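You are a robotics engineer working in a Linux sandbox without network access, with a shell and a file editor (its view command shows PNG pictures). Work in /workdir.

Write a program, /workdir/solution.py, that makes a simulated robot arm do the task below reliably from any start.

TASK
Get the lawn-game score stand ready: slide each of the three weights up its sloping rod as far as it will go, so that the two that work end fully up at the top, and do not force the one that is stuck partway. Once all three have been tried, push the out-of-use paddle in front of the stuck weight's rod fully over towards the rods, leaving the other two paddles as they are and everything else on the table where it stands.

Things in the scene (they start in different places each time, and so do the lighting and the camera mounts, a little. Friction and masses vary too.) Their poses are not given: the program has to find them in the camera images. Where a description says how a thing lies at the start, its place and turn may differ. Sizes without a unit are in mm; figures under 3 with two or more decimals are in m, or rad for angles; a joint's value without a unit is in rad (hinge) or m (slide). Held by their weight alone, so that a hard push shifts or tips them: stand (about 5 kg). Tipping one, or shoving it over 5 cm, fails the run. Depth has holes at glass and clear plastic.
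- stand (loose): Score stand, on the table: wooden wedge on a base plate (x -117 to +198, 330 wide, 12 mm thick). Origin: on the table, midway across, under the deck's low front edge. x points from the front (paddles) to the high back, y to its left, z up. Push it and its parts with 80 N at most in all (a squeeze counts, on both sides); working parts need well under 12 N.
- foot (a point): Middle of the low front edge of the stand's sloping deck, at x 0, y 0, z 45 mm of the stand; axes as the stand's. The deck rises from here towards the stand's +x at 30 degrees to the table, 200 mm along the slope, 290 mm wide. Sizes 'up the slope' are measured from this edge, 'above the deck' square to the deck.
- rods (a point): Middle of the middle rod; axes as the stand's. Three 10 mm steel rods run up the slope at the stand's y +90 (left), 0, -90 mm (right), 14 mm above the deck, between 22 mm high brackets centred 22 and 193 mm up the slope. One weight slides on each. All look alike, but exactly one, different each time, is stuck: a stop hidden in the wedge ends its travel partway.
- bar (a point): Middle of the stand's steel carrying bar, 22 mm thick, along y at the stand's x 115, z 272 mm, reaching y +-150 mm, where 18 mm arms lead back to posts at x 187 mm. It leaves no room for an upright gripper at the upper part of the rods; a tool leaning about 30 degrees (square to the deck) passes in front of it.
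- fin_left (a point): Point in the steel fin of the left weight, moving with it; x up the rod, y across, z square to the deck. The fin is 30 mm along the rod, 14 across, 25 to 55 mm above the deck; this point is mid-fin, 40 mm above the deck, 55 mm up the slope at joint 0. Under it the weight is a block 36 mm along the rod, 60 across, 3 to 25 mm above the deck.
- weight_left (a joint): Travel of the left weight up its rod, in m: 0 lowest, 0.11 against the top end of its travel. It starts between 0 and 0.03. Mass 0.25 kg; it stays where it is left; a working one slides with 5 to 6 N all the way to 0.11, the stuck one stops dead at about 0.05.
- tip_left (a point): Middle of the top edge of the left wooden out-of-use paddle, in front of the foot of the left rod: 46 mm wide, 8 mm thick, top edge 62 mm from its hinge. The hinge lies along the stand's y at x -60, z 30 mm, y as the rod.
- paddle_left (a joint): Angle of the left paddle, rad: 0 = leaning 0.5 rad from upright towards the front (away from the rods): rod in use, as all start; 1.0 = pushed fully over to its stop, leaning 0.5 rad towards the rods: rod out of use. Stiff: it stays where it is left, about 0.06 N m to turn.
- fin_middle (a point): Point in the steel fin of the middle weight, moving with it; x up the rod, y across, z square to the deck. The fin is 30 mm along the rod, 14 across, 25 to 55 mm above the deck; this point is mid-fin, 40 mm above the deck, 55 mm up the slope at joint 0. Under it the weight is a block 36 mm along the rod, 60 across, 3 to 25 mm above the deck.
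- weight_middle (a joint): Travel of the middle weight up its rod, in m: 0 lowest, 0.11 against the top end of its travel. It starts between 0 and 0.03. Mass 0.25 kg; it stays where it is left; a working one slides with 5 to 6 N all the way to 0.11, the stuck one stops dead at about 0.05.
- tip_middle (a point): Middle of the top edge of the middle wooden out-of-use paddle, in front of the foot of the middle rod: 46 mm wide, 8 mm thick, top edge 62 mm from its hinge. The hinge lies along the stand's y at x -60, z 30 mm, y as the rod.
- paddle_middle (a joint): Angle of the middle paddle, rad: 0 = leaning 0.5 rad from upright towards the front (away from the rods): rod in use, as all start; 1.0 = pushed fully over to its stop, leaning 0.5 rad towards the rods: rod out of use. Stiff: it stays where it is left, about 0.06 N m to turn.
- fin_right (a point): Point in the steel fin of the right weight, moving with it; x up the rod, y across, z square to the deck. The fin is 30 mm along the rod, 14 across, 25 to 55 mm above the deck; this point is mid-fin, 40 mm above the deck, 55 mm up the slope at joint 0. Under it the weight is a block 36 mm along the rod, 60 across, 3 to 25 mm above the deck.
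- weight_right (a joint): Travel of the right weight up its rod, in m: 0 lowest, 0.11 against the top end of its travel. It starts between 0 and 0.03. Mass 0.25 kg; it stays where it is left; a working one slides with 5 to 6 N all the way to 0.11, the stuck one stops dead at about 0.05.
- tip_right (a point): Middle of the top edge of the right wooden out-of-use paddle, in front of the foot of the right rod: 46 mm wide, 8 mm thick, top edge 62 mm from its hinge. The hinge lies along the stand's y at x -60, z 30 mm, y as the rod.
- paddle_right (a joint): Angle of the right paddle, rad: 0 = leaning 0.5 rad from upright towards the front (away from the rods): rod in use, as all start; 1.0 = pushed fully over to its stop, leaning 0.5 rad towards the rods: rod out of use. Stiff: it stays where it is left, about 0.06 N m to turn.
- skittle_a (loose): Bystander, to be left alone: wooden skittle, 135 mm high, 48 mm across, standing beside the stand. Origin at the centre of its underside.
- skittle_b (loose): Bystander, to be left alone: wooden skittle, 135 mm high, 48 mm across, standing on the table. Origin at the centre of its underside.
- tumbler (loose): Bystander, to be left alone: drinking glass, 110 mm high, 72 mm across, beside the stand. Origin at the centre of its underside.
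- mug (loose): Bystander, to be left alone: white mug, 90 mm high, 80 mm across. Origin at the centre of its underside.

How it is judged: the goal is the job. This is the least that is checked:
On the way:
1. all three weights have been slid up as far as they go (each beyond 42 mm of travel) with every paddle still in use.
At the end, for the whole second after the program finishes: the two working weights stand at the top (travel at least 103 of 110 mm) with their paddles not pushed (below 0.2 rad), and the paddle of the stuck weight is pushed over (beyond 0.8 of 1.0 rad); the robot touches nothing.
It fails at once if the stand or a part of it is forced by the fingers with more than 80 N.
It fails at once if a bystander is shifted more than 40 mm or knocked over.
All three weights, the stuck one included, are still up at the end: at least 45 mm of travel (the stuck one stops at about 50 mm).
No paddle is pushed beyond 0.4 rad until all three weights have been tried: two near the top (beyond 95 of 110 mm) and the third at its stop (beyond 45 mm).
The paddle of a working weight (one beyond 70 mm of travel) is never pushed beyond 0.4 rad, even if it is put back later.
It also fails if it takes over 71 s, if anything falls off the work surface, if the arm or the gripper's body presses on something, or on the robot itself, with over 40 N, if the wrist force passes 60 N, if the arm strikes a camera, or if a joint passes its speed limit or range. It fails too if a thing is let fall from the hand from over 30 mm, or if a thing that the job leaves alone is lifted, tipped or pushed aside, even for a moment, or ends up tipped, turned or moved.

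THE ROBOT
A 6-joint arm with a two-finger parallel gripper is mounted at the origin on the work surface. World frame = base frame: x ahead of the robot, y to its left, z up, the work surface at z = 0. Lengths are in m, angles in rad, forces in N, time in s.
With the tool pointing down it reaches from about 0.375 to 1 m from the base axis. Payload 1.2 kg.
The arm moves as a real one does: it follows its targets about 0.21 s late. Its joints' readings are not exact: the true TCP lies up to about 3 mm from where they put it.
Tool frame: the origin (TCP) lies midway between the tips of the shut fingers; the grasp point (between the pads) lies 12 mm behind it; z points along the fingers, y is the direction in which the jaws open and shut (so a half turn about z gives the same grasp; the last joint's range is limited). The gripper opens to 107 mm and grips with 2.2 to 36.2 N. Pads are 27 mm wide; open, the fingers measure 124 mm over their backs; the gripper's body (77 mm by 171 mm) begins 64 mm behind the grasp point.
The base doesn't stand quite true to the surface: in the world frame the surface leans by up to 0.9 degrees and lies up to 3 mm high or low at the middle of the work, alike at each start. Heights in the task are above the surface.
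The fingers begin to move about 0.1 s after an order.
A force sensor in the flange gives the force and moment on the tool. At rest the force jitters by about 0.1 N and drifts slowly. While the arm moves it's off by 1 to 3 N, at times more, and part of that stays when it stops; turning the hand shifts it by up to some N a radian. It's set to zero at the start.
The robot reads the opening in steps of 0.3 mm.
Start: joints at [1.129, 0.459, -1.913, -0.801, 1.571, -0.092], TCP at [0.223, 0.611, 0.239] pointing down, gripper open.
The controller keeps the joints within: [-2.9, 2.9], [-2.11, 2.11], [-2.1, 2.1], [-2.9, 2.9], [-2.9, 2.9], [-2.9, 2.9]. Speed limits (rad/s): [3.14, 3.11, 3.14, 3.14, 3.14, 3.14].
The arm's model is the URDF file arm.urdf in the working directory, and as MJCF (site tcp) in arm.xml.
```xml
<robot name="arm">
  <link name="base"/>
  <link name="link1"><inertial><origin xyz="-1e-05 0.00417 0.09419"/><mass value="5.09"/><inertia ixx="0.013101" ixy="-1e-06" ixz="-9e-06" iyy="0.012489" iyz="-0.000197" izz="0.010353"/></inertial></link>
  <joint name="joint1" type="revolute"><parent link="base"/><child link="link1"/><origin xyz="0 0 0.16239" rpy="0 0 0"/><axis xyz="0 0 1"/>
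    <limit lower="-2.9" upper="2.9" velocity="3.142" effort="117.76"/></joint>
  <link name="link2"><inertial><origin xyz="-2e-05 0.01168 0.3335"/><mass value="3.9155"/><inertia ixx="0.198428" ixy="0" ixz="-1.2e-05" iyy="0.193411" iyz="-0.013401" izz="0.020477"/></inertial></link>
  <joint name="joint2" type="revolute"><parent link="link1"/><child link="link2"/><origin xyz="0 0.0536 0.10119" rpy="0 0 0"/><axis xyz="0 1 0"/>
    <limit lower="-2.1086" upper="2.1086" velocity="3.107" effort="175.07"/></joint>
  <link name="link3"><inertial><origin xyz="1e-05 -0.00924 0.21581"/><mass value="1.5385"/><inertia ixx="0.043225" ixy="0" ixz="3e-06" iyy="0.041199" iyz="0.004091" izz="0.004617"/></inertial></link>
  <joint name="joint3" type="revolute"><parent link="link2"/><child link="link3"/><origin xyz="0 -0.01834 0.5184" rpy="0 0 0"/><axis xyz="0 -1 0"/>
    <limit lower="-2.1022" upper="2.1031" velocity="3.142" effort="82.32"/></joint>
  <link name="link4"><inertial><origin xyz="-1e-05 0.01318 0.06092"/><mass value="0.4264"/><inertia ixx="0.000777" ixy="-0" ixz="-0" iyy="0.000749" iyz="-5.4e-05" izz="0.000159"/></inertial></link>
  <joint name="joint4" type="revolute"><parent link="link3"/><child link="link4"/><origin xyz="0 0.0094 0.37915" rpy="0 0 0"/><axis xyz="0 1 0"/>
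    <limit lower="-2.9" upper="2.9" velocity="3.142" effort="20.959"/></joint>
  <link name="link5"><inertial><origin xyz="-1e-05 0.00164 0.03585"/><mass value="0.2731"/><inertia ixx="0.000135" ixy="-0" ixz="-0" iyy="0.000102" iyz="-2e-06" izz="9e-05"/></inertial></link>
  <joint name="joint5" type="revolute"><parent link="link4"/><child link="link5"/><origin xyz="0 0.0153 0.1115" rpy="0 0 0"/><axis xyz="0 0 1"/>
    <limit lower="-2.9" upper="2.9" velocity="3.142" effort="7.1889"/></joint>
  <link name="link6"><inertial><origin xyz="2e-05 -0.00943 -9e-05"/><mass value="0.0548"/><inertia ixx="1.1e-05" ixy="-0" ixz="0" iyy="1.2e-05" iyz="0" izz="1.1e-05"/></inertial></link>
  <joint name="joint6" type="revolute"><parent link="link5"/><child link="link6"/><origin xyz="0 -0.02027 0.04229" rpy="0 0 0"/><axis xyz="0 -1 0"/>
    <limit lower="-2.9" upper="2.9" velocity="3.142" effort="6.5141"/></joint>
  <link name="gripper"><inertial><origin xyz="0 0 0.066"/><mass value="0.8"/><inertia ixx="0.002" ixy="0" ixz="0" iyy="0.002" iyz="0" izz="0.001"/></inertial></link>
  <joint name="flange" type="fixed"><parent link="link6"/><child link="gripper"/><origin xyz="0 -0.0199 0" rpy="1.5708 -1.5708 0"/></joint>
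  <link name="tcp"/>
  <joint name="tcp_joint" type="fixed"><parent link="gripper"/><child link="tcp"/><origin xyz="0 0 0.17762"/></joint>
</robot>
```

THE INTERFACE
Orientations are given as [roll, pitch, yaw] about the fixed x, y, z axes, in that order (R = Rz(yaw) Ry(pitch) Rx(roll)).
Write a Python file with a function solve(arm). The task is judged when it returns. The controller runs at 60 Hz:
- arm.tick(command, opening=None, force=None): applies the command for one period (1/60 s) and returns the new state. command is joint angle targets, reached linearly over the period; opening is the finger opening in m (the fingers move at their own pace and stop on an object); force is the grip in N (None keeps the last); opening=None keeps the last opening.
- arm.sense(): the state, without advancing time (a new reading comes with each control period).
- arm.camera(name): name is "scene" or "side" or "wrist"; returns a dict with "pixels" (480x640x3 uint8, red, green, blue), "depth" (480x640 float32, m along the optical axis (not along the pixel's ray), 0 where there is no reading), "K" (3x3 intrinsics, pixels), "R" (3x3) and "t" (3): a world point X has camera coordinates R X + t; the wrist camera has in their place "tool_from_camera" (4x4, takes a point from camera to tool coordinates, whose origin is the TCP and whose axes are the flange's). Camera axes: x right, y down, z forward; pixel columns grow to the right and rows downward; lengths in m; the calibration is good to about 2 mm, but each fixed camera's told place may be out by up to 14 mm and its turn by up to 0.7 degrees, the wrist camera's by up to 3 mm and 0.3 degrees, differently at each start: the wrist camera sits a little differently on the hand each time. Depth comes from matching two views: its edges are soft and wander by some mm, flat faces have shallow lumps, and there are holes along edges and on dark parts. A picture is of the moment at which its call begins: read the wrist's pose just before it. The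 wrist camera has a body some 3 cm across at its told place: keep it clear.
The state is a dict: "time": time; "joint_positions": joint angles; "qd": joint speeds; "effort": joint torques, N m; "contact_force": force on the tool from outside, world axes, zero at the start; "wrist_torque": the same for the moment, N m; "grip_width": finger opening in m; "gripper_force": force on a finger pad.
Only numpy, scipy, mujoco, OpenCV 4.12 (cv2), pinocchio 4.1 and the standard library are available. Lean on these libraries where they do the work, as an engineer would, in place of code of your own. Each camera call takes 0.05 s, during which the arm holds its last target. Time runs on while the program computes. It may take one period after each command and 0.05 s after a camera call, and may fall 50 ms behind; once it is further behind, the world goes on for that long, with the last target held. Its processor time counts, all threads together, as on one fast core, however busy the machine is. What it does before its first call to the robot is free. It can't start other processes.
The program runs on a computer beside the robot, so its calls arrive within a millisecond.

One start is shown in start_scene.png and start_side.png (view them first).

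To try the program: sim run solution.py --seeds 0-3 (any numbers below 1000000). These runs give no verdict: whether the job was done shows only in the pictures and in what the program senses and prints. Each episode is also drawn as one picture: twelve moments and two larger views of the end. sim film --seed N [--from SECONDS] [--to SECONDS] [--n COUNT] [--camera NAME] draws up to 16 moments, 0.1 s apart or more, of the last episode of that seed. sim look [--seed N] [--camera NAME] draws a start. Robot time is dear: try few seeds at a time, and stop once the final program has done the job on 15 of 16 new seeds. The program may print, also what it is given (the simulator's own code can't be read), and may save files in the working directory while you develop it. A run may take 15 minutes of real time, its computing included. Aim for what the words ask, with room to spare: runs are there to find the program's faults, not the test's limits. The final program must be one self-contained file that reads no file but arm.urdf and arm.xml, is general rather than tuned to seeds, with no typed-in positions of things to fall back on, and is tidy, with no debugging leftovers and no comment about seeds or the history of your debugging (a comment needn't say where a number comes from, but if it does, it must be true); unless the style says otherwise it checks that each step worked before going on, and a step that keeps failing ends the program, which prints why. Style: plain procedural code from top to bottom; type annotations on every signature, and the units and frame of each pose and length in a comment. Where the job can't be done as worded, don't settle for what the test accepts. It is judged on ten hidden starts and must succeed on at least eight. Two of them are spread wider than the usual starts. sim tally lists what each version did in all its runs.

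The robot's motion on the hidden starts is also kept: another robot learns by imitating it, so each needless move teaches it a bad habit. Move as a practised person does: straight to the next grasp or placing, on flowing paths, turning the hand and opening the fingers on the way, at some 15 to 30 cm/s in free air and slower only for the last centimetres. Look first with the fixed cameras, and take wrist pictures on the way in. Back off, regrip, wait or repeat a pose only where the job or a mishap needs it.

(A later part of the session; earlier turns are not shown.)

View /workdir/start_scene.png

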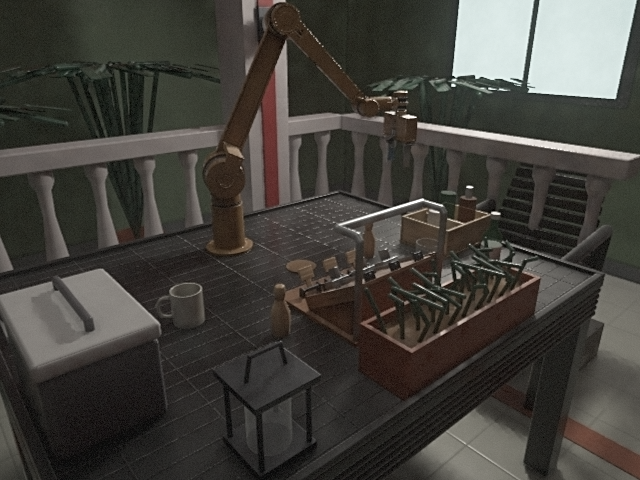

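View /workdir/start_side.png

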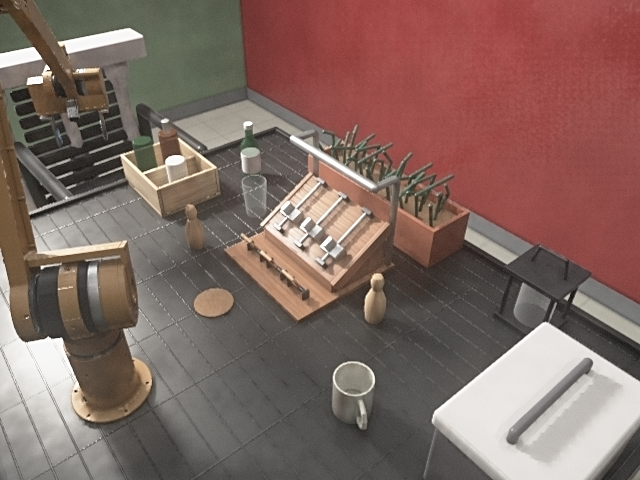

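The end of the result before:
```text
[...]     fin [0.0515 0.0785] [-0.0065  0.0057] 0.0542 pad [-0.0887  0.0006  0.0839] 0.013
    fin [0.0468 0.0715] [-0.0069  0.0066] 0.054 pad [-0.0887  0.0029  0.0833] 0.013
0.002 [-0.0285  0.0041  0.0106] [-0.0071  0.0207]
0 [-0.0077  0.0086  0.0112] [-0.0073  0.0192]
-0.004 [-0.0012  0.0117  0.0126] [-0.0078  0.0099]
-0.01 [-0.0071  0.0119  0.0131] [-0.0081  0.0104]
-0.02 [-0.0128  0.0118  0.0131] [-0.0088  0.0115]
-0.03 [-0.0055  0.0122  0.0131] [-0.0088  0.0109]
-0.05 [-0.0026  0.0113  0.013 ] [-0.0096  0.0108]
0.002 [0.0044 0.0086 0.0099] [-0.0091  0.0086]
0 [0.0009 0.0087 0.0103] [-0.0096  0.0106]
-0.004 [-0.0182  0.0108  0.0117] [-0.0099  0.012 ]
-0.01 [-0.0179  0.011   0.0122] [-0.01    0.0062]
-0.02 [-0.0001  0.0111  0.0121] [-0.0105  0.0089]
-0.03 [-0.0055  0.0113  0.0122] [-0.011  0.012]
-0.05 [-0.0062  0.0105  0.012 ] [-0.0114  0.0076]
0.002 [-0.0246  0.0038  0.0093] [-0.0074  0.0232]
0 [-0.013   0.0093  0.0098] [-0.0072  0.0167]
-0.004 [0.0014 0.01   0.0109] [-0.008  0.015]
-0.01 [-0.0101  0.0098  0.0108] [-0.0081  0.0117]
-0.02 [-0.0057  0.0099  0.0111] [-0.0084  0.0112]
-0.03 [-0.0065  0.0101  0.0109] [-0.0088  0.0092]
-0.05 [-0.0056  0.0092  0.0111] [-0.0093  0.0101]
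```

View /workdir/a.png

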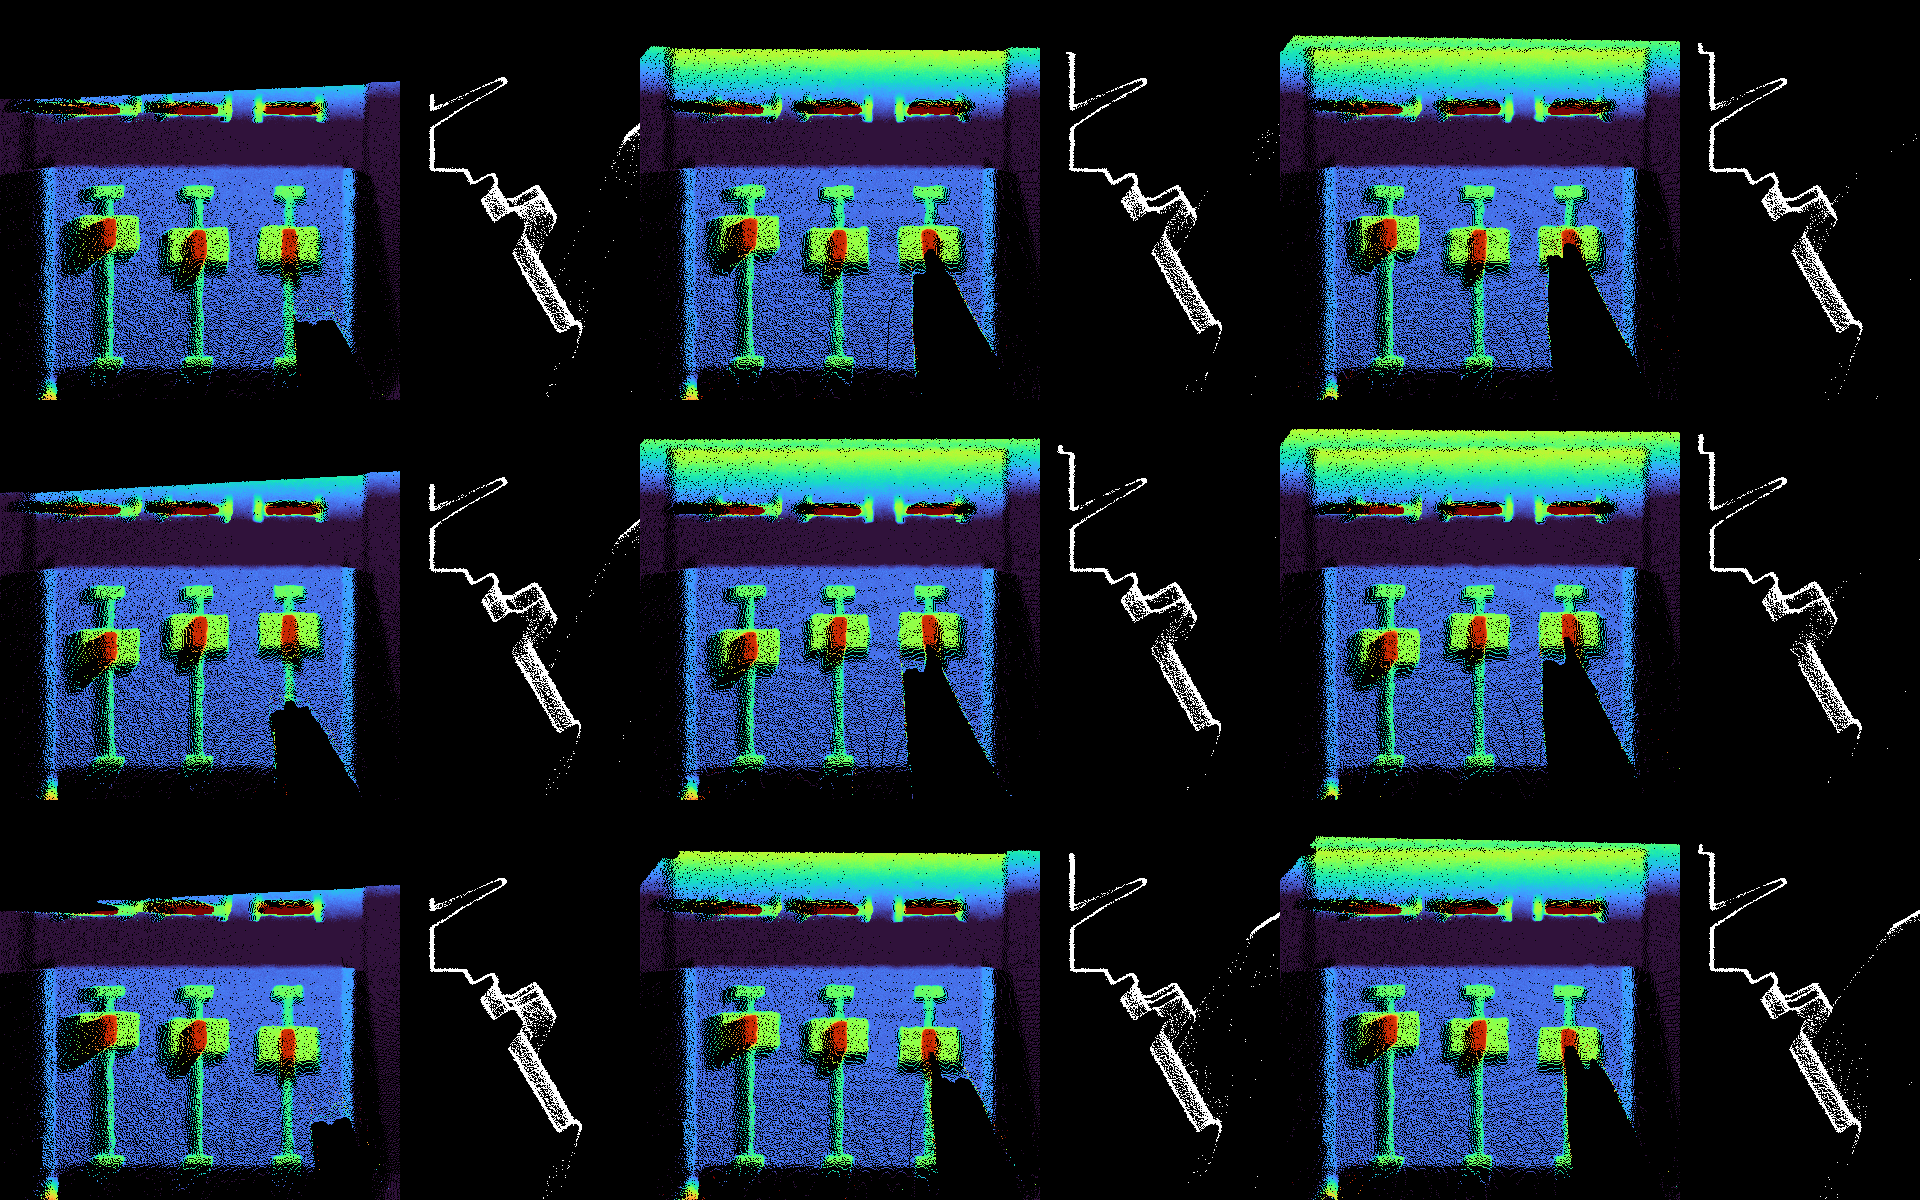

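```bash
cd /workdir; cat > solution.py <<'E'
"""Slide the score stand's three weights up, then push over the stuck weight's paddle.

The shut fingers do all the pushing, and the wrist force tells when a part is at its stop.

Units are m, rad, N and s. A pose is a 4x4 matrix. Frames:
  world  the robot's base.
  stand  origin on the table under the deck's low edge, x to the back, y left, z up.
  deck   origin on the deck's low edge, x up the slope, y left, z square to the deck.
A "hand" is (x, y, z, lean): the TCP in the stand frame (m), and the angle (rad) by which the
tool leans from upright towards the stand's front. The wrist camera is then on the front side.
"""
from dataclasses import dataclass
from typing import Any

import cv2
import mujoco
import numpy as np
from scipy.interpolate import BPoly
from scipy.spatial.transform import Rotation

# The stand.
SLOPE = np.radians(30)                                    # rad, deck to table
FOOT_HEIGHT = 0.045                                       # m, stand z of the deck's low edge
PLATE_HEIGHT = 0.012                                      # m, stand z of the base plate's top
DECK_WIDTH = 0.29                                         # m
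ROD_PITCH = 0.09                                          # m
LANES = {"left": ROD_PITCH, "middle": 0.0, "right": -ROD_PITCH}   # m, stand y of rod and paddle
FIN_FACE = 0.040                                          # m, deck x of a fin's low face at travel 0
FIN_TOP = 0.055                                           # m, deck z
STUCK_TRAVEL, FULL_TRAVEL = 0.05, 0.11                    # m, along the rod
HINGE_X, HINGE_Z = -0.06, 0.03                            # m, stand frame
PADDLE_THICKNESS = 0.008                                  # m
PADDLE_LENGTH = 0.062                                     # m, hinge to top edge
PADDLE_SWING = 0.5                                        # rad, to either side of upright

# The robot.
PERIOD = 1 / 60                                           # s
FINGER_HALF_WIDTH = 0.0135                                # m, along tool x
SHUT_FORCE = 15.0                                         # N
WORK_POSTURE = np.array([0.0, 0.6, -1.7, 2.0, -1.57, 0.0])   # rad, IK seed: wrist folded under
SWING_BOW = np.array([0.3, -0.12, -0.1, 0.0, 0.0, 0.0])      # rad, keeps the swing short of the bar

# The motion.
FREE_SPEED, SLIDE_SPEED, TOUCH_SPEED, FEEL_SPEED = 0.25, 0.08, 0.04, 0.012   # m/s
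ACCELERATION = 0.6                                        # m/s^2
PUSH_HEIGHT = 0.040                                       # m, deck z of the TCP behind a fin
PADDLE_PUSH_HEIGHT = 0.070                                # m, stand z of the TCP at a paddle
PADDLE_LEANS = np.radians([5, 17])                        # rad, tool lean at the push's start and end
RUN_UP = 0.008                                            # m, straight approach before a contact
STOP_MARGIN = 0.006                                       # m, how far a stop may be from its place
WEIGHT_STOP_FORCE, PADDLE_STOP_FORCE, BUMP_FORCE = 10.0, 4.5, 15.0   # N
ATTEMPTS = 3


class StepFailed(Exception):
    """A step did not work, and the job cannot go on."""


@dataclass
class Robot:
    arm: Any
    model: mujoco.MjModel
    data: mujoco.MjData
    target: np.ndarray      # rad, the joint angles last commanded


# ---------------------------------------------------------------- geometry

def make_pose(rotation_vector: Any, position: Any) -> np.ndarray:
    """Pose from a rotation vector (rad) and a position (m), both in the parent frame."""
    pose = np.eye(4)
    pose[:3, :3] = Rotation.from_rotvec(rotation_vector).as_matrix()
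    pose[:3, 3] = position
    return pose


def to_parent(pose: np.ndarray, points: Any) -> np.ndarray:
    """Points (m) in the pose's own frame, expressed in its parent frame."""
    return np.asarray(points) @ pose[:3, :3].T + pose[:3, 3]


def to_local(pose: np.ndarray, points: Any) -> np.ndarray:
    """Points (m) in the pose's parent frame, expressed in its own frame."""
    return (np.asarray(points) - pose[:3, 3]) @ pose[:3, :3]


DECK = make_pose([0, -SLOPE, 0], [0, 0, FOOT_HEIGHT])     # deck pose in the stand frame


def deck_hand(x: float, y: float, z: float) -> np.ndarray:
    """Hand square to the deck with its TCP at (x, y, z) (m, deck frame)."""
    return np.append(to_parent(DECK, [x, y, z]), SLOPE)


def tool_pose(stand: np.ndarray, hand: np.ndarray) -> np.ndarray:
    """World pose of the tool for a hand; `stand` is the stand's world pose."""
    return stand @ make_pose([0, np.pi - hand[3], 0], hand[:3])


def forward_kinematics(robot: Robot, joints: np.ndarray) -> np.ndarray:
    """World pose of the tool at the joint angles (rad)."""
    robot.data.qpos[:] = joints
    mujoco.mj_kinematics(robot.model, robot.data)
    pose = np.eye(4)
    pose[:3, :3] = robot.data.site("tcp").xmat.reshape(3, 3)
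    pose[:3, 3] = robot.data.site("tcp").xpos
    return pose


def inverse_kinematics(robot: Robot, goal: np.ndarray, seed: np.ndarray) -> np.ndarray:
    """Joint angles (rad) near `seed` that put the tool at the world pose `goal`."""
    joints = seed.copy()
    jacobian = np.zeros((6, 6))
    lower, upper = robot.model.jnt_range.T
    for _ in range(40):
        pose = forward_kinematics(robot, joints)
        turn = Rotation.from_matrix(goal[:3, :3] @ pose[:3, :3].T).as_rotvec()
        error = np.concatenate([goal[:3, 3] - pose[:3, 3], turn])
        if np.abs(error).max() < 1e-5:
            return joints
        mujoco.mj_comPos(robot.model, robot.data)
        mujoco.mj_jacSite(robot.model, robot.data, jacobian[:3], jacobian[3:], robot.model.site("tcp").id)
        step = np.linalg.lstsq(jacobian, error, rcond=None)[0]
        joints = np.clip(joints + step / max(1.0, np.abs(step).max() / 0.3), lower + 0.015, upper - 0.015)
    raise StepFailed(f"the point {goal[:3, 3].round(3)} is out of the arm's reach")


def hand_at(robot: Robot, stand: np.ndarray, joints: np.ndarray) -> np.ndarray:
    """The hand at the joint angles (rad); `stand` is the stand's world pose."""
    pose = np.linalg.inv(stand) @ forward_kinematics(robot, joints)
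    return np.append(pose[:3, 3], np.arctan2(pose[0, 2], -pose[2, 2]))


# ---------------------------------------------------------------- seeing

def point_grid(picture: dict, stride: int) -> np.ndarray:
    """Every stride-th pixel as a point (m, camera frame), NaN where there is no depth."""
    depth = picture["depth"][::stride, ::stride]
    rows, columns = np.indices(depth.shape) * stride
    rays = np.dstack([columns, rows, np.ones(depth.shape)]) @ np.linalg.inv(picture["K"]).T
    return rays * np.where(depth > 0, depth, np.nan)[..., None]


def fit_heights(points: np.ndarray) -> tuple[np.ndarray, np.ndarray]:
    """Fit z = a x + b y + c to points (m), shedding outliers; returns (a, b, c) and the inliers."""
    design = np.column_stack([points[:, :2], np.ones(len(points))])
    inliers = np.ones(len(points), bool)
    for tolerance in (0.015, 0.008, 0.005, 0.004, 0.004):   # m
        plane = np.linalg.lstsq(design[inliers], points[inliers, 2], rcond=None)[0]
        inliers = np.abs(design @ plane - points[:, 2]) < tolerance
    return plane, points[inliers]


def find_stand(picture: dict) -> np.ndarray | None:
    """Rough world pose of the stand from a fixed camera: its deck is the largest 30 degree slope."""
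    points = (point_grid(picture, 2) - picture["t"]) @ picture["R"]      # m, world
    normals = np.cross(np.roll(points, -2, 0) - np.roll(points, 2, 0),
                       np.roll(points, -2, 1) - np.roll(points, 2, 1))
    tilt = np.arctan2(np.hypot(normals[..., 0], normals[..., 1]), normals[..., 2])

    # Heights are taken from the table as seen, which cancels much of the camera's mounting error.
    table, _ = fit_heights(points[(tilt < 0.25) & (np.abs(points[..., 2]) < 0.05)])
    points[..., 2] -= points[..., :2] @ table[:2] + table[2]

    sloping = (np.abs(tilt - SLOPE) < 0.2) & (np.abs(points[..., 2] - 0.1) < 0.06)
    joined = cv2.morphologyEx(sloping.astype(np.uint8), cv2.MORPH_CLOSE, np.ones((3, 3), np.uint8))
    _, labels = cv2.connectedComponents(joined)
    patch = points[sloping & (labels == np.bincount(labels[sloping], minlength=1).argmax())]
    if len(patch) < 200:
        return None
    plane, deck = fit_heights(patch)

    heading = make_pose([0, 0, np.arctan2(plane[1], plane[0])], [0, 0, 0])
    deck = to_local(heading, deck)                                       # m, the stand's axes
    foot_x = np.median(deck[:, 0] - (deck[:, 2] - FOOT_HEIGHT) / np.tan(SLOPE))
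    right, left = np.percentile(deck[:, 1], [1, 99])
    if abs(left - right - DECK_WIDTH) > 0.05:
        return None
    return heading @ make_pose([0, 0, 0], [foot_x, (left + right) / 2, 0])


def wrist_points(robot: Robot) -> np.ndarray:
    """Take a wrist picture; returns its points (m, world)."""
    tool = forward_kinematics(robot, robot.arm.sense()["joint_positions"])
    picture = robot.arm.camera("wrist")
    points = point_grid(picture, 3).reshape(-1, 3)
    return to_parent(tool @ picture["tool_from_camera"], points[np.isfinite(points[:, 2])])


def fin_tops(points: np.ndarray, stand: np.ndarray) -> np.ndarray:
    """Those of the points (m, world) that lie on top of the fins, in the deck frame (m)."""
    local = to_local(stand @ DECK, points)
    return local[np.all(np.abs(local - [0.11, 0, FIN_TOP]) < [0.085, 0.15, 0.005], axis=1)]


def refine_stand(points: np.ndarray, stand: np.ndarray) -> np.ndarray | None:
    """World pose of the stand, fitted to wrist points (m, world) from a rough pose."""
    # The planes of the deck and the base plate fix everything but the stand's y.
    for tolerance in (0.025, 0.015, 0.008, 0.004, 0.003, 0.003):        # m
        local = to_local(stand, points)
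        over_deck = to_local(DECK, local) - [0.1, 0, 0]
        over_plate = local - [HINGE_X, 0, PLATE_HEIGHT]
        deck = np.all(np.abs(over_deck) < [0.09, 0.13, tolerance], axis=1)
        plate = np.all(np.abs(over_plate) < [0.048, 0.15, tolerance], axis=1)
        if min(deck.sum(), plate.sum()) < 300:
            return None
        normals = np.repeat([DECK[:3, 2], [0, 0, 1]], [deck.sum(), plate.sum()], axis=0)
        design = np.column_stack([np.cross(np.vstack([local[deck], local[plate]]), normals), normals[:, ::2]])
        gaps = np.concatenate([over_deck[deck, 2], over_plate[plate, 2]])
        *turn, shift_x, shift_z = np.linalg.lstsq(design, gaps, rcond=None)[0]
        stand = stand @ make_pose(turn, [shift_x, 0, shift_z])

    # The fins repeat at the rods' pitch: their mean phase gives y.
    phase = np.angle(np.exp(2j * np.pi * fin_tops(points, stand)[:, 1] / ROD_PITCH).sum())
    return stand @ make_pose([0, 0, 0], [0, phase * ROD_PITCH / (2 * np.pi), 0])


def survey(robot: Robot, stand: np.ndarray) -> tuple[np.ndarray, dict[str, float]]:
    """Measure with the wrist camera the stand's world pose and each weight's travel (m)."""
    for _ in range(ATTEMPTS):
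        points = wrist_points(robot)
        refined = refine_stand(points, stand)
        if refined is None:
            continue
        tops = fin_tops(points, refined)
        fins = {name: tops[np.abs(tops[:, 1] - y) < 0.01, 0] for name, y in LANES.items()}
        if min(len(fin) for fin in fins.values()) >= 10:
            return refined, {name: float(np.percentile(fin, 5)) - FIN_FACE for name, fin in fins.items()}
    raise StepFailed("the wrist camera does not show the stand with its three weights")


def paddle_angle(points: np.ndarray, stand: np.ndarray, y: float) -> float:
    """Angle (rad, NaN if unseen) of the paddle at stand y (m), from wrist points (m, world)."""
    local = to_local(stand, points) - [HINGE_X, y, HINGE_Z]
    radius = np.hypot(local[:, 0], local[:, 2])
    angle = np.arctan2(local[:, 0], local[:, 2])
    rim = (np.abs(local[:, 1]) < 0.02) & (np.abs(radius - PADDLE_LENGTH + 0.004) < 0.007) & (np.abs(angle) < 0.8)
    return float(np.median(angle[rim])) + PADDLE_SWING if rim.sum() >= 10 else np.nan


# ---------------------------------------------------------------- moving

def curve(*controls: np.ndarray) -> np.ndarray:
    """Closely spaced hands along the Bezier curve with these control hands."""
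    return BPoly(np.array(controls)[:, None, :], [0, 1])(np.linspace(0, 1, 150))


def pace(hands: np.ndarray, speed_limits: np.ndarray) -> np.ndarray:
    """One hand per period along `hands`, from rest to rest, within the speed limits (m/s)."""
    steps = np.diff(hands[:, :3], axis=0)
    lengths = np.linalg.norm(steps, axis=1)
    distance = np.append(0, np.cumsum(lengths))
    bends = np.linalg.norm(np.diff(steps / lengths[:, None], axis=0), axis=1) / lengths[1:]   # 1/m
    squared = np.minimum(speed_limits ** 2, np.pad(ACCELERATION / (bends + 1e-6), 1))
    gain = 2 * ACCELERATION * distance
    squared = np.minimum(np.minimum.accumulate(squared - gain) + gain,
                         np.minimum.accumulate((squared + gain)[::-1])[::-1] - gain)
    speeds = np.sqrt(np.maximum(squared, 0))
    times = np.append(0, np.cumsum(2 * lengths / (speeds[:-1] + speeds[1:])))
    ticks = np.arange(PERIOD, times[-1] + PERIOD, PERIOD)
    return np.column_stack([np.interp(ticks, times, column) for column in hands.T])


def command(robot: Robot, joints: np.ndarray) -> dict:
    """Send joint targets (rad) for one period, with the fingers shut; returns the state."""
    robot.target = joints
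    return robot.arm.tick(joints, opening=0.0, force=SHUT_FORCE)


def move(robot: Robot, stand: np.ndarray, hands: np.ndarray) -> None:
    """Move through free air along the hands; `stand` is the stand's world pose."""
    for hand in pace(hands, np.full(len(hands), FREE_SPEED)):
        command(robot, inverse_kinematics(robot, tool_pose(stand, hand), robot.target))


def push(robot: Robot, stand: np.ndarray, approach: np.ndarray, stroke: np.ndarray,
         stroke_speeds: np.ndarray, stop_force: float, blend: np.ndarray) -> np.ndarray | None:
    """Flow along the approach into the straight stroke (both hands) until the stroke is resisted.

    `stand` is the stand's world pose, the speeds are in m/s and `stop_force` in N. `blend` holds
    joint offsets (rad), one row a period, in which an earlier move dies away during the approach.
    Returns the hand at which the stop was felt, or None if there was none.
    """
    path = pace(np.vstack([approach[:-1], stroke]),
                np.append(np.full(len(approach) - 1, FREE_SPEED), stroke_speeds))
    direction = stroke[-1, :3] - stroke[0, :3]
    direction /= np.linalg.norm(direction)                               # stand frame
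    stroke_begins = np.linalg.norm(path - stroke[0], axis=1).argmin()
    forces = []                                                          # N, stand frame
    for index, hand in enumerate(path):
        joints = inverse_kinematics(robot, tool_pose(stand, hand), robot.target)
        state = command(robot, joints + blend[index] if index < len(blend) else joints)
        forces.append(state["contact_force"] @ stand[:3, :3])
        if index <= stroke_begins:
            bias = np.median(forces[-20:], axis=0)
        elif -(np.mean(forces[-2:], axis=0) - bias) @ direction > stop_force:
            return hand_at(robot, stand, state["joint_positions"])
    return None


# ---------------------------------------------------------------- the job

def lookout(y: float) -> np.ndarray:
    """Hand above the foot of the rod at stand y (m), from which the wrist camera sees the stand."""
    return deck_hand(0.03, y, 0.15)


def locate_stand(robot: Robot) -> np.ndarray:
    """Rough world pose of the stand, from the side camera."""
    for _ in range(ATTEMPTS):
        stand = find_stand(robot.arm.camera("side"))
        if stand is not None:
            return stand
    raise StepFailed("the side camera does not show the stand's deck")


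def plan_swing(robot: Robot, stand: np.ndarray) -> np.ndarray:
    """Joint targets (rad), one row a period, from the start to the lookout over the left rod.

    The stand is too near the base for the wrist's starting posture, so the wrist folds under on the way.
    """
    start = robot.target
    end = inverse_kinematics(robot, tool_pose(stand, lookout(LANES["left"])), WORK_POSTURE)
    distance = np.linalg.norm(forward_kinematics(robot, end)[:3, 3] - forward_kinematics(robot, start)[:3, 3])
    duration = max(3.0, 1.4 * distance / FREE_SPEED)                     # s
    time = np.linspace(0, 1, round(duration / PERIOD))[:, None]
    progress = time ** 2 * (3 - 2 * time)
    swing = start + (end - start) * progress + SWING_BOW * 4 * progress * (1 - progress)
    return np.clip(swing, robot.model.jnt_range[:, 0] + 0.015, robot.model.jnt_range[:, 1] - 0.015)


def slide_weight(robot: Robot, stand: np.ndarray, start: np.ndarray, y: float, travel: float,
                 stops: list[float], blend: np.ndarray) -> float:
    """From the hand `start`, push the weight at stand y (m) up from `travel` (m) until it stops.

    The push slows to feel for each of `stops` (m of travel). Returns the travel reached (m), NaN if
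    no stop was felt.
    """
    behind = FIN_FACE - FINGER_HALF_WIDTH                                # m, deck x of the TCP at travel 0
    travels = np.arange(travel - RUN_UP, FULL_TRAVEL + 2 * STOP_MARGIN, 0.0005)
    stroke = np.linspace(deck_hand(behind + travels[0], y, PUSH_HEIGHT),
                         deck_hand(behind + travels[-1], y, PUSH_HEIGHT), len(travels))
    speeds = np.where(travels < travel + 0.003, TOUCH_SPEED, SLIDE_SPEED)
    for stop in stops:
        speeds[np.abs(travels - stop - 0.001) < STOP_MARGIN] = FEEL_SPEED
    speeds[travels > FULL_TRAVEL] = FEEL_SPEED

    # The way in leads round below the fin and joins the stroke along the rod.
    from_x, from_y, from_z = to_local(DECK, start[:3])
    first_x = behind + travels[0]
    approach = curve(start, deck_hand(min(from_x, first_x), from_y, (from_z + 3 * PUSH_HEIGHT) / 4),
                     deck_hand(first_x - 0.03, y, PUSH_HEIGHT), stroke[0])
    stopped = push(robot, stand, approach, stroke, speeds, WEIGHT_STOP_FORCE, blend)
    return np.nan if stopped is None else float(to_local(DECK, stopped[:3])[0]) - behind


def slide_all_weights(robot: Robot, stand: np.ndarray, rest_of_swing: np.ndarray) -> tuple[np.ndarray, str]:
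    """Try the weights from left to right; returns the stand's world pose and the stuck weight's name.

    `rest_of_swing` holds the joint targets (rad) that remain of the swing to the lookout.
    """
    stand, travels = survey(robot, stand)
    start = hand_at(robot, stand, rest_of_swing[-1])
    blend = rest_of_swing - inverse_kinematics(robot, tool_pose(stand, start), rest_of_swing[-1])
    blend *= np.linspace(1, 0, len(blend))[:, None] ** 0
    stuck = []
    for name, y in LANES.items():
        stops = [FULL_TRAVEL] if stuck else [STUCK_TRAVEL, FULL_TRAVEL]
        for _ in range(ATTEMPTS):
            reached = slide_weight(robot, stand, start, y, travels[name], stops, blend)
            print(f"{name} weight: pushed from {travels[name] * 1000:.0f} mm, stop felt at {reached * 1000:.1f} mm")
            start, blend = hand_at(robot, stand, robot.target), blend[:0]
            if any(abs(reached - stop) < STOP_MARGIN for stop in stops):
                break
            raise StepFailed("x")
        if reached < (STUCK_TRAVEL + FULL_TRAVEL) / 2:
            stuck.append(name)
    if not stuck:
        raise StepFailed("all three weights went to the top, so no paddle is to be pushed")
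    return stand, stuck[0]


def push_paddle(robot: Robot, stand: np.ndarray, name: str) -> None:
    """Push the named paddle over to its stop and lift the hand clear; `stand` is the world pose."""
    y = LANES[name]
    first_x = HINGE_X - PADDLE_LENGTH * np.sin(PADDLE_SWING) - PADDLE_THICKNESS / 2 - FINGER_HALF_WIDTH - RUN_UP
    # At the stop the fingers' leading edge rests on the paddle's face.
    edge_z = PADDLE_PUSH_HEIGHT + FINGER_HALF_WIDTH * np.sin(PADDLE_LEANS[1])
    stop_x = (HINGE_X + (edge_z - HINGE_Z) * np.tan(PADDLE_SWING) - PADDLE_THICKNESS / 2 / np.cos(PADDLE_SWING)
              - FINGER_HALF_WIDTH * np.cos(PADDLE_LEANS[1]))
    xs = np.arange(first_x, stop_x + 2 * STOP_MARGIN, 0.0005)            # m, stand x of the TCP
    leans = np.interp(xs, [first_x, stop_x - STOP_MARGIN], PADDLE_LEANS)
    stroke = np.column_stack([xs, np.full(len(xs), y), np.full(len(xs), PADDLE_PUSH_HEIGHT), leans])
    speeds = np.select([xs < first_x + RUN_UP, xs < stop_x - STOP_MARGIN], [TOUCH_SPEED, SLIDE_SPEED], FEEL_SPEED)

    for _ in range(ATTEMPTS):
        start = hand_at(robot, stand, robot.target)
        approach = curve(start, start + [-0.06, 0, 0.01, 0], stroke[0] + [0.0, 0, 0.10, 0],
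                         stroke[0] + [-0.025, 0, 0.04, 0], stroke[0] + [-0.012, 0, 0, 0], stroke[0])
        stopped = push(robot, stand, approach, stroke, speeds, PADDLE_STOP_FORCE, np.empty((0, 6)))
        end = hand_at(robot, stand, robot.target)
        move(robot, stand, curve(end, end + [-0.015, 0, 0.015, 0], end + [-0.015, 0, 0.07, 0]))
        angle = paddle_angle(wrist_points(robot), stand, y)
        print(f"{name} paddle: seen at {angle:.2f} rad", stopped, stop_x)
        if stopped is not None and angle > 0.85:
            return
    raise StepFailed(f"the {name} paddle does not go over to its stop")


def solve(arm: Any) -> None:
    model = mujoco.MjModel.from_xml_path("arm.xml")
    robot = Robot(arm, model, mujoco.MjData(model), np.array(arm.sense()["joint_positions"]))
    try:
        stand = locate_stand(robot)                                      # world pose
        swing = plan_swing(robot, stand)
        picture_tick = len(swing) - 18
        for joints in swing[:picture_tick]:
            command(robot, joints)
        stand, stuck = slide_all_weights(robot, stand, swing[picture_tick:])
        push_paddle(robot, stand, stuck)
    except StepFailed as failure:
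        print(f"Stopped: {failure}.")
E
python3 - <<'E'
import re
s=open('/workdir/solution.py').read()
# the stand's small yaw/roll correction must fade out rather than be dropped
s=s.replace("""    blend = rest_of_swing - inverse_kinematics(robot, tool_pose(stand, start), rest_of_swing[-1])
    blend *= np.linspace(1, 0, len(blend))[:, None] ** 0
""","""    aligned = inverse_kinematics(robot, tool_pose(stand, start), rest_of_swing[-1])
    blend = rest_of_swing - np.linspace(aligned, rest_of_swing[-1], len(rest_of_swing))
""")
open('/workdir/solution.py','w').write(s)
E
cat > tail.py <<'E'

import pickle as _p, time as _t
_solve=solve
class _Rec:
    def __init__(s,a): s.a=a;s.log=[];s.pics=[]
    def tick(s,q,**k):
        st=s.a.tick(q,**k);s.log.append((np.array(q),st));return st
    def sense(s): return s.a.sense()
    def camera(s,n):
        st=s.a.sense();c=s.a.camera(n);s.pics.append((n,st,c));return c
_survey=survey;_S=[]
def survey(r,s):
    o=_survey(r,s);_S.append((r,s,o[0]));return o
def solve(arm):
    r=_Rec(arm);_solve(r);n=len(r.log)
    rob,S0,S=_S[-1]
    print('stand',S[:3,3].round(4),np.degrees(np.arctan2(S[1,0],S[0,0])).round(1),'coarse err',(S0[:3,3]-S[:3,3]).round(3),'t',r.log[-1][1]['time'])
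    h=hand_at(rob,S,rob.target);move(rob,S,curve(h,h+[0,0,.04,0],deck_hand(.06,.045,.19)))
    for _ in range(30): command(rob,rob.target)
    S2,tr=_survey(rob,S);P=wrist_points(rob)
    print('AUDIT',{k:round(v*1000,1) for k,v in tr.items()},[round(paddle_angle(P,S2,y),2) for y in LANES.values()],'moved',((S2[:3,3]-S[:3,3])*1000).round(1))
    _p.dump(dict(log=r.log[:n],pics=r.pics,S=S),open(f'data/r{_t.time_ns()}.pkl','wb'))
E
cat > clear.py <<'E'
# offline: kinematic dry run against a box model, printing least finger clearances on the approaches
import numpy as np, solution as s, itertools
def fingerpts(h):
    T=s.tool_pose(np.eye(4),h);g=np.array(list(itertools.product(np.linspace(-.0135,.0135,5),np.linspace(-.01,.01,5),np.linspace(-.06,0,13))));return s.to_parent(T,g)
def dbox(P,c,hs): return np.linalg.norm(np.maximum(abs(P-c)-hs,0),axis=1).min()
def clear(h,tr):
    P=fingerpts(h);Q=s.to_local(s.DECK,P);o={}
    for (n,y),t in zip(s.LANES.items(),tr):
        o['fin'+n]=dbox(Q,[.055+t,y,.04],[.015,.007,.015]);o['blk'+n]=dbox(Q,[.055+t,y,.014],[.018,.03,.011])
        o['pad'+n]=dbox(s.to_local(s.make_pose([0,-.5,0],[-.06,y,.03]),P),[0,0,.031],[.004,.023,.031])
    return o
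got=[]
class Stop(Exception):pass
def fake(robot,stand,approach,*a): got.append(approach);raise Stop
s.push=fake
def rep(tag,tr,skip):
    A=got[-1];far=np.linalg.norm(A[:,:3]-A[0,:3],axis=1)>.012
    c=[clear(h,tr) for h in A[far]];m={k:min(x[k] for x in c) for k in c[0]};ks=sorted(m,key=m.get)[:3]
    print(tag,tr,{k:round(m[k]*1000,1) for k in ks},'len',np.linalg.norm(np.diff(A[:,:3],axis=0),axis=1).sum().round(3),'t',round(len(s.pace(A,np.full(len(A),.25)))/60,2))
for t in(0,.03):
    try:s.slide_weight(None,None,s.lookout(.09),.09,t,[.11],None)
    except Stop:rep('in',[t,0,0],0)
    for e in(.05,.11):
        try:s.slide_weight(None,None,s.deck_hand(.0265+e,.09,.04),0,t,[.11],None)
        except Stop:rep('next',[e,t,0],0)
for i,n in enumerate(s.LANES):
    tr=[.11]*3;tr[i]=.05
    s.hand_at=lambda *a:s.deck_hand(.0265+tr[2],-.09,.04)
    class R:
        target=0
        class arm:
            sense=lambda:{'joint_positions':0}
    try:s.push_paddle(R,None,n)
    except Stop:rep('paddle',tr,0)
E
python3 clear.py
```

```text
in [0, 0, 0] {'finleft': np.float64(8.0), 'blkleft': np.float64(15.8), 'padleft': np.float64(46.1)} len 0.122 t 1.02
next [0.05, 0, 0] {'finmiddle': np.float64(8.0), 'finleft': np.float64(12.4), 'blkmiddle': np.float64(15.8)} len 0.133 t 1.02
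next [0.11, 0, 0] {'finmiddle': np.float64(8.0), 'finleft': np.float64(13.8), 'blkmiddle': np.float64(15.6)} len 0.182 t 1.22
in [0.03, 0, 0] {'finleft': np.float64(8.0), 'blkleft': np.float64(15.8), 'blkmiddle': np.float64(52.2)} len 0.123 t 1.0
next [0.05, 0.03, 0] {'finmiddle': np.float64(8.0), 'finleft': np.float64(11.2), 'blkmiddle': np.float64(15.8)} len 0.112 t 0.92
next [0.11, 0.03, 0] {'finmiddle': np.float64(8.0), 'finleft': np.float64(12.0), 'blkmiddle': np.float64(15.8)} len 0.157 t 1.12
paddle [0.05, 0.11, 0.11] {'padleft': np.float64(9.5), 'finright': np.float64(10.6), 'blkright': np.float64(24.6)} len 0.332 t 1.82
paddle [0.11, 0.05, 0.11] {'padmiddle': np.float64(9.5), 'finright': np.float64(10.6), 'blkright': np.float64(24.6)} len 0.289 t 1.63
paddle [0.11, 0.11, 0.05] {'padright': np.float64(9.5), 'finright': np.float64(9.7), 'blkright': np.float64(24.3)} len 0.22 t 1.4
```

```bash
cd /workdir; cat solution.py tail.py > dev.py; sim run dev.py --seeds 0-1
cat > plot.py <<'E'
import pickle,glob,sys,cv2,numpy as np,mujoco,solution as s
m=mujoco.MjModel.from_xml_path('arm.xml');R=s.Robot(None,m,mujoco.MjData(m),None)
rows=[]
for f in sorted(glob.glob('data/r*.pkl'))[-int(sys.argv[1]):]:
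    d=pickle.load(open(f,'rb'));S=d['S']
    t=np.array([x['time'] for q,x in d['log']]);F=np.array([x['contact_force'] for q,x in d['log']])@S[:3,:3]
    C=np.array([s.hand_at(R,S,q) for q,x in d['log']]);A=np.array([s.hand_at(R,S,x['joint_positions']) for q,x in d['log']])
    Fd=F@s.DECK[:3,:3];Cd=s.to_local(s.DECK,C[:,:3]);Ad=s.to_local(s.DECK,A[:,:3])
    im=np.full((420,1900,3),255,np.uint8);X=t/t[-1]*1890
    for n in range(-5,21,5): cv2.line(im,(0,320-n*15),(1900,320-n*15),(210,210,210));cv2.putText(im,str(n),(0,320-n*15),0,.4,(0,0,0))
    for n in range(int(t[-1])+1): cv2.putText(im,str(n),(int(n/t[-1]*1890),415),0,.4,(0,0,0))
    def pl(y,c): cv2.polylines(im,[np.c_[X,320-y*15].astype(np.int32)],False,c,1,cv2.LINE_AA)
    pl(-Fd[:,0],(0,0,255));pl(Fd[:,1],(0,170,0));pl(Fd[:,2],(255,0,0));pl((Cd[:,0]-.0265)*100,(150,150,150));pl((Ad[:,0]-.0265)*100,(0,0,0))
    pl(np.r_[0,np.linalg.norm(np.diff(A[:,:3],axis=0),axis=1)/np.diff(t)]*50,(200,0,200))
    rows.append(im)
    print('gaps',[(round(a,2),round(b,3)) for a,b in zip(t,np.diff(t)) if b>.02],'minj3',min(q[2] for q,x in d['log']).round(3))
    if len(sys.argv)>2:
        k=np.argmax(-Fd[:,0])
        for i in range(k-30,k+12): print(round(t[i],2),((Cd[i]-[.0265,0,0])*1000).round(1),((Ad[i]-[.0265,0,0])*1000).round(1),Fd[i].round(1))
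cv2.imwrite('a.png',np.vstack(rows))
E
python3 plot.py 2 v
```

View /workdir/a.png

```text
seed 0: stopped at 18.85 s: the program stopped with an error, or used up its computing time (18.85 s)
  peaks (forces smoothed over 0.04 s; joint_speed as a share of its limit): {'wrist_N': 12.98, 'joint_speed': 0.37}
  printed:
    Traceback (most recent call last):
      File "/workdir/dev.py", line 442, in solve
        S2,tr=_survey(rob,S);P=wrist_points(rob)
              ~~~~~~~^^^^^^^
      File "/workdir/dev.py", line 229, in survey
        raise StepFailed("the wrist camera does not show the stand with its three weights")
    program.StepFailed: the wrist camera does not show the stand with its three weights
    left weight: pushed from 16 mm, stop felt at 107.3 mm
    middle weight: pushed from 10 mm, stop felt at 49.4 mm
    right weight: pushed from 13 mm, stop felt at 107.4 mm
    middle paddle: seen at 0.94 rad [-5.24193764e-02 -6.90904898e-07  7.00025843e-02  2.93538538e-01] -0.05345972455267384
    stand [ 0.5022 -0.1391  0.0025] -23.3 coarse err [-0.012 -0.003 -0.003] t 17.2667
seed 1: ran (18.55 s)
  peaks (forces smoothed over 0.04 s; joint_speed as a share of its limit): {'wrist_N': 13.04, 'joint_speed': 0.47}
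  printed:
    left weight: pushed from 7 mm, stop felt at 49.3 mm
    middle weight: pushed from 9 mm, stop felt at 107.5 mm
    right weight: pushed from 24 mm, stop felt at 107.2 mm
    left paddle: seen at 0.95 rad [-0.05272509  0.09002428  0.07005655  0.29529223] -0.05345972455267384
    stand [ 5.152e-01  1.690e-02 -2.000e-04] 7.2 coarse err [-0.005 -0.017  0.   ] t 15.7167
    AUDIT {'left': 52.7, 'middle': 109.7, 'right': 110.7} [0.94, 0.01, 0.01] moved [ 1.3 -2.  -0.4]
seed 0 drawn, picture: /workdir/pics/film_13_0.png
seed 1 drawn, picture: /workdir/pics/film_13_1.png
2 run
gaps [(np.float64(2.98), np.float64(0.067))] minj3 -2.035
11.2 [106.8 -90.   40. ] [101.  -89.1  39.8] [-6.4 10.2  0.5]
11.22 [107. -90.  40.] [101.7 -89.1  39.8] [-6.3 10.4  0.3]
11.23 [107.2 -90.   40. ] [102.3 -89.1  39.8] [-6.5 10.3  0.1]
11.25 [107.4 -90.   40. ] [102.8 -89.   39.8] [-6.3 10.4 -0.2]
11.27 [107.6 -90.   40. ] [103.3 -89.1  39.8] [-6.5 10.4 -0.6]
11.28 [107.8 -90.   40. ] [103.7 -89.1  39.8] [-6.4 10.6 -0.5]
11.3 [108. -90.  40.] [104.1 -89.1  39.8] [-6.7 10.9 -0.8]
11.32 [108.2 -90.   40. ] [104.5 -89.1  39.8] [-6.3 11.3 -0.8]
11.33 [108.4 -90.   40. ] [104.9 -89.1  39.8] [-6.5 11.2 -1. ]
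11.35 [108.6 -90.   40. ] [105.2 -89.1  39.8] [-6.3 11.2 -1.5]
11.37 [108.8 -90.   40. ] [105.5 -89.1  39.8] [-6.1 11.  -1.3]
11.38 [109. -90.  40.] [105.8 -89.1  39.8] [-6.1 10.9 -1.3]
11.4 [109.2 -90.   40. ] [106.1 -89.1  39.8] [-6.3 10.8 -1.6]
11.42 [109.4 -90.   40. ] [106.4 -89.1  39.8] [-6.4 11.  -1.6]
11.43 [109.6 -90.   40. ] [106.6 -89.   39.8] [-6.9 10.9 -1.4]
11.45 [109.8 -90.   40. ] [106.9 -89.1  39.8] [-6.4 10.8 -1.6]
11.47 [110. -90.  40.] [107.1 -89.1  39.8] [-6.3 10.9 -1.9]
11.48 [110.2 -90.   40. ] [107.1 -89.1  39.8] [-9.2 11.2 -2.7]
11.5 [110.4 -90.   40. ] [107.2 -89.1  39.8] [-8.9 10.8 -3.4]
11.52 [110.6 -90.   40. ] [107.1 -89.1  39.8] [-9.1 10.5 -2.3]
11.53 [110.8 -90.   40. ] [107.2 -89.1  39.8] [-9.4 10.3 -1.8]
11.55 [111. -90.  40.] [107.2 -89.   39.8] [-9.7 10.6 -1.7]
11.57 [111.2 -90.   40. ] [107.2 -89.1  39.8] [-10.7  10.5  -2.1]
11.58 [111.4 -90.   40. ] [107.2 -89.   39.9] [-10.8  10.5  -2. ]
11.6 [111.6 -90.   40. ] [107.2 -89.   39.9] [-11.5  10.7  -1.8]
11.62 [111.8 -90.   40. ] [107.2 -89.   39.9] [-12.3  10.6  -1.8]
11.63 [111.4 -90.   40.3] [107.2 -89.1  39.9] [-12.5  10.5  -1.6]
11.65 [111.1 -90.   40.5] [107.2 -89.   39.9] [-12.9  10.3  -1.8]
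11.67 [110.8 -90.   40.8] [107.2 -89.   39.9] [-13.5  10.1  -1.8]
11.68 [110.5 -89.9  41.1] [107.2 -89.   39.9] [-13.7  10.   -1.7]
11.7 [110.2 -89.9  41.3] [107.2 -89.   39.9] [-13.8  10.1  -1.7]
11.72 [109.4 -89.8  42. ] [107.2 -89.   39.9] [-13.3   9.9  -2.3]
11.73 [108.6 -89.7  42.6] [107.3 -89.   39.8] [-13.2  10.2  -3.3]
11.75 [107.6 -89.5  43.4] [107.4 -89.1  39.8] [-12.3  10.4  -4.6]
11.77 [106.5 -89.2  44.2] [107.4 -89.1  39.9] [-12.3  10.3  -4.7]
11.78 [105.3 -88.9  45.2] [107.3 -89.1  39.8] [-12.2  10.1  -4.6]
11.8 [104.  -88.4  46.2] [107.3 -89.1  39.8] [-11.1   9.8  -4.3]
11.82 [102.5 -87.9  47.3] [107.3 -89.1  39.8] [-9.9  9.5 -4.6]
11.83 [101.  -87.3  48.5] [107.4 -89.1  39.8] [-8.6  9.2 -5.7]
11.85 [ 99.3 -86.5  49.8] [107.3 -89.1  39.9] [-6.9  8.1 -4.2]
11.87 [ 97.5 -85.6  51.2] [107.3 -89.2  40.1] [-4.8  7.3 -2.5]
11.88 [ 95.6 -84.6  52.6] [107.2 -89.1  40.5] [-2.4  7.2 -0.4]
```

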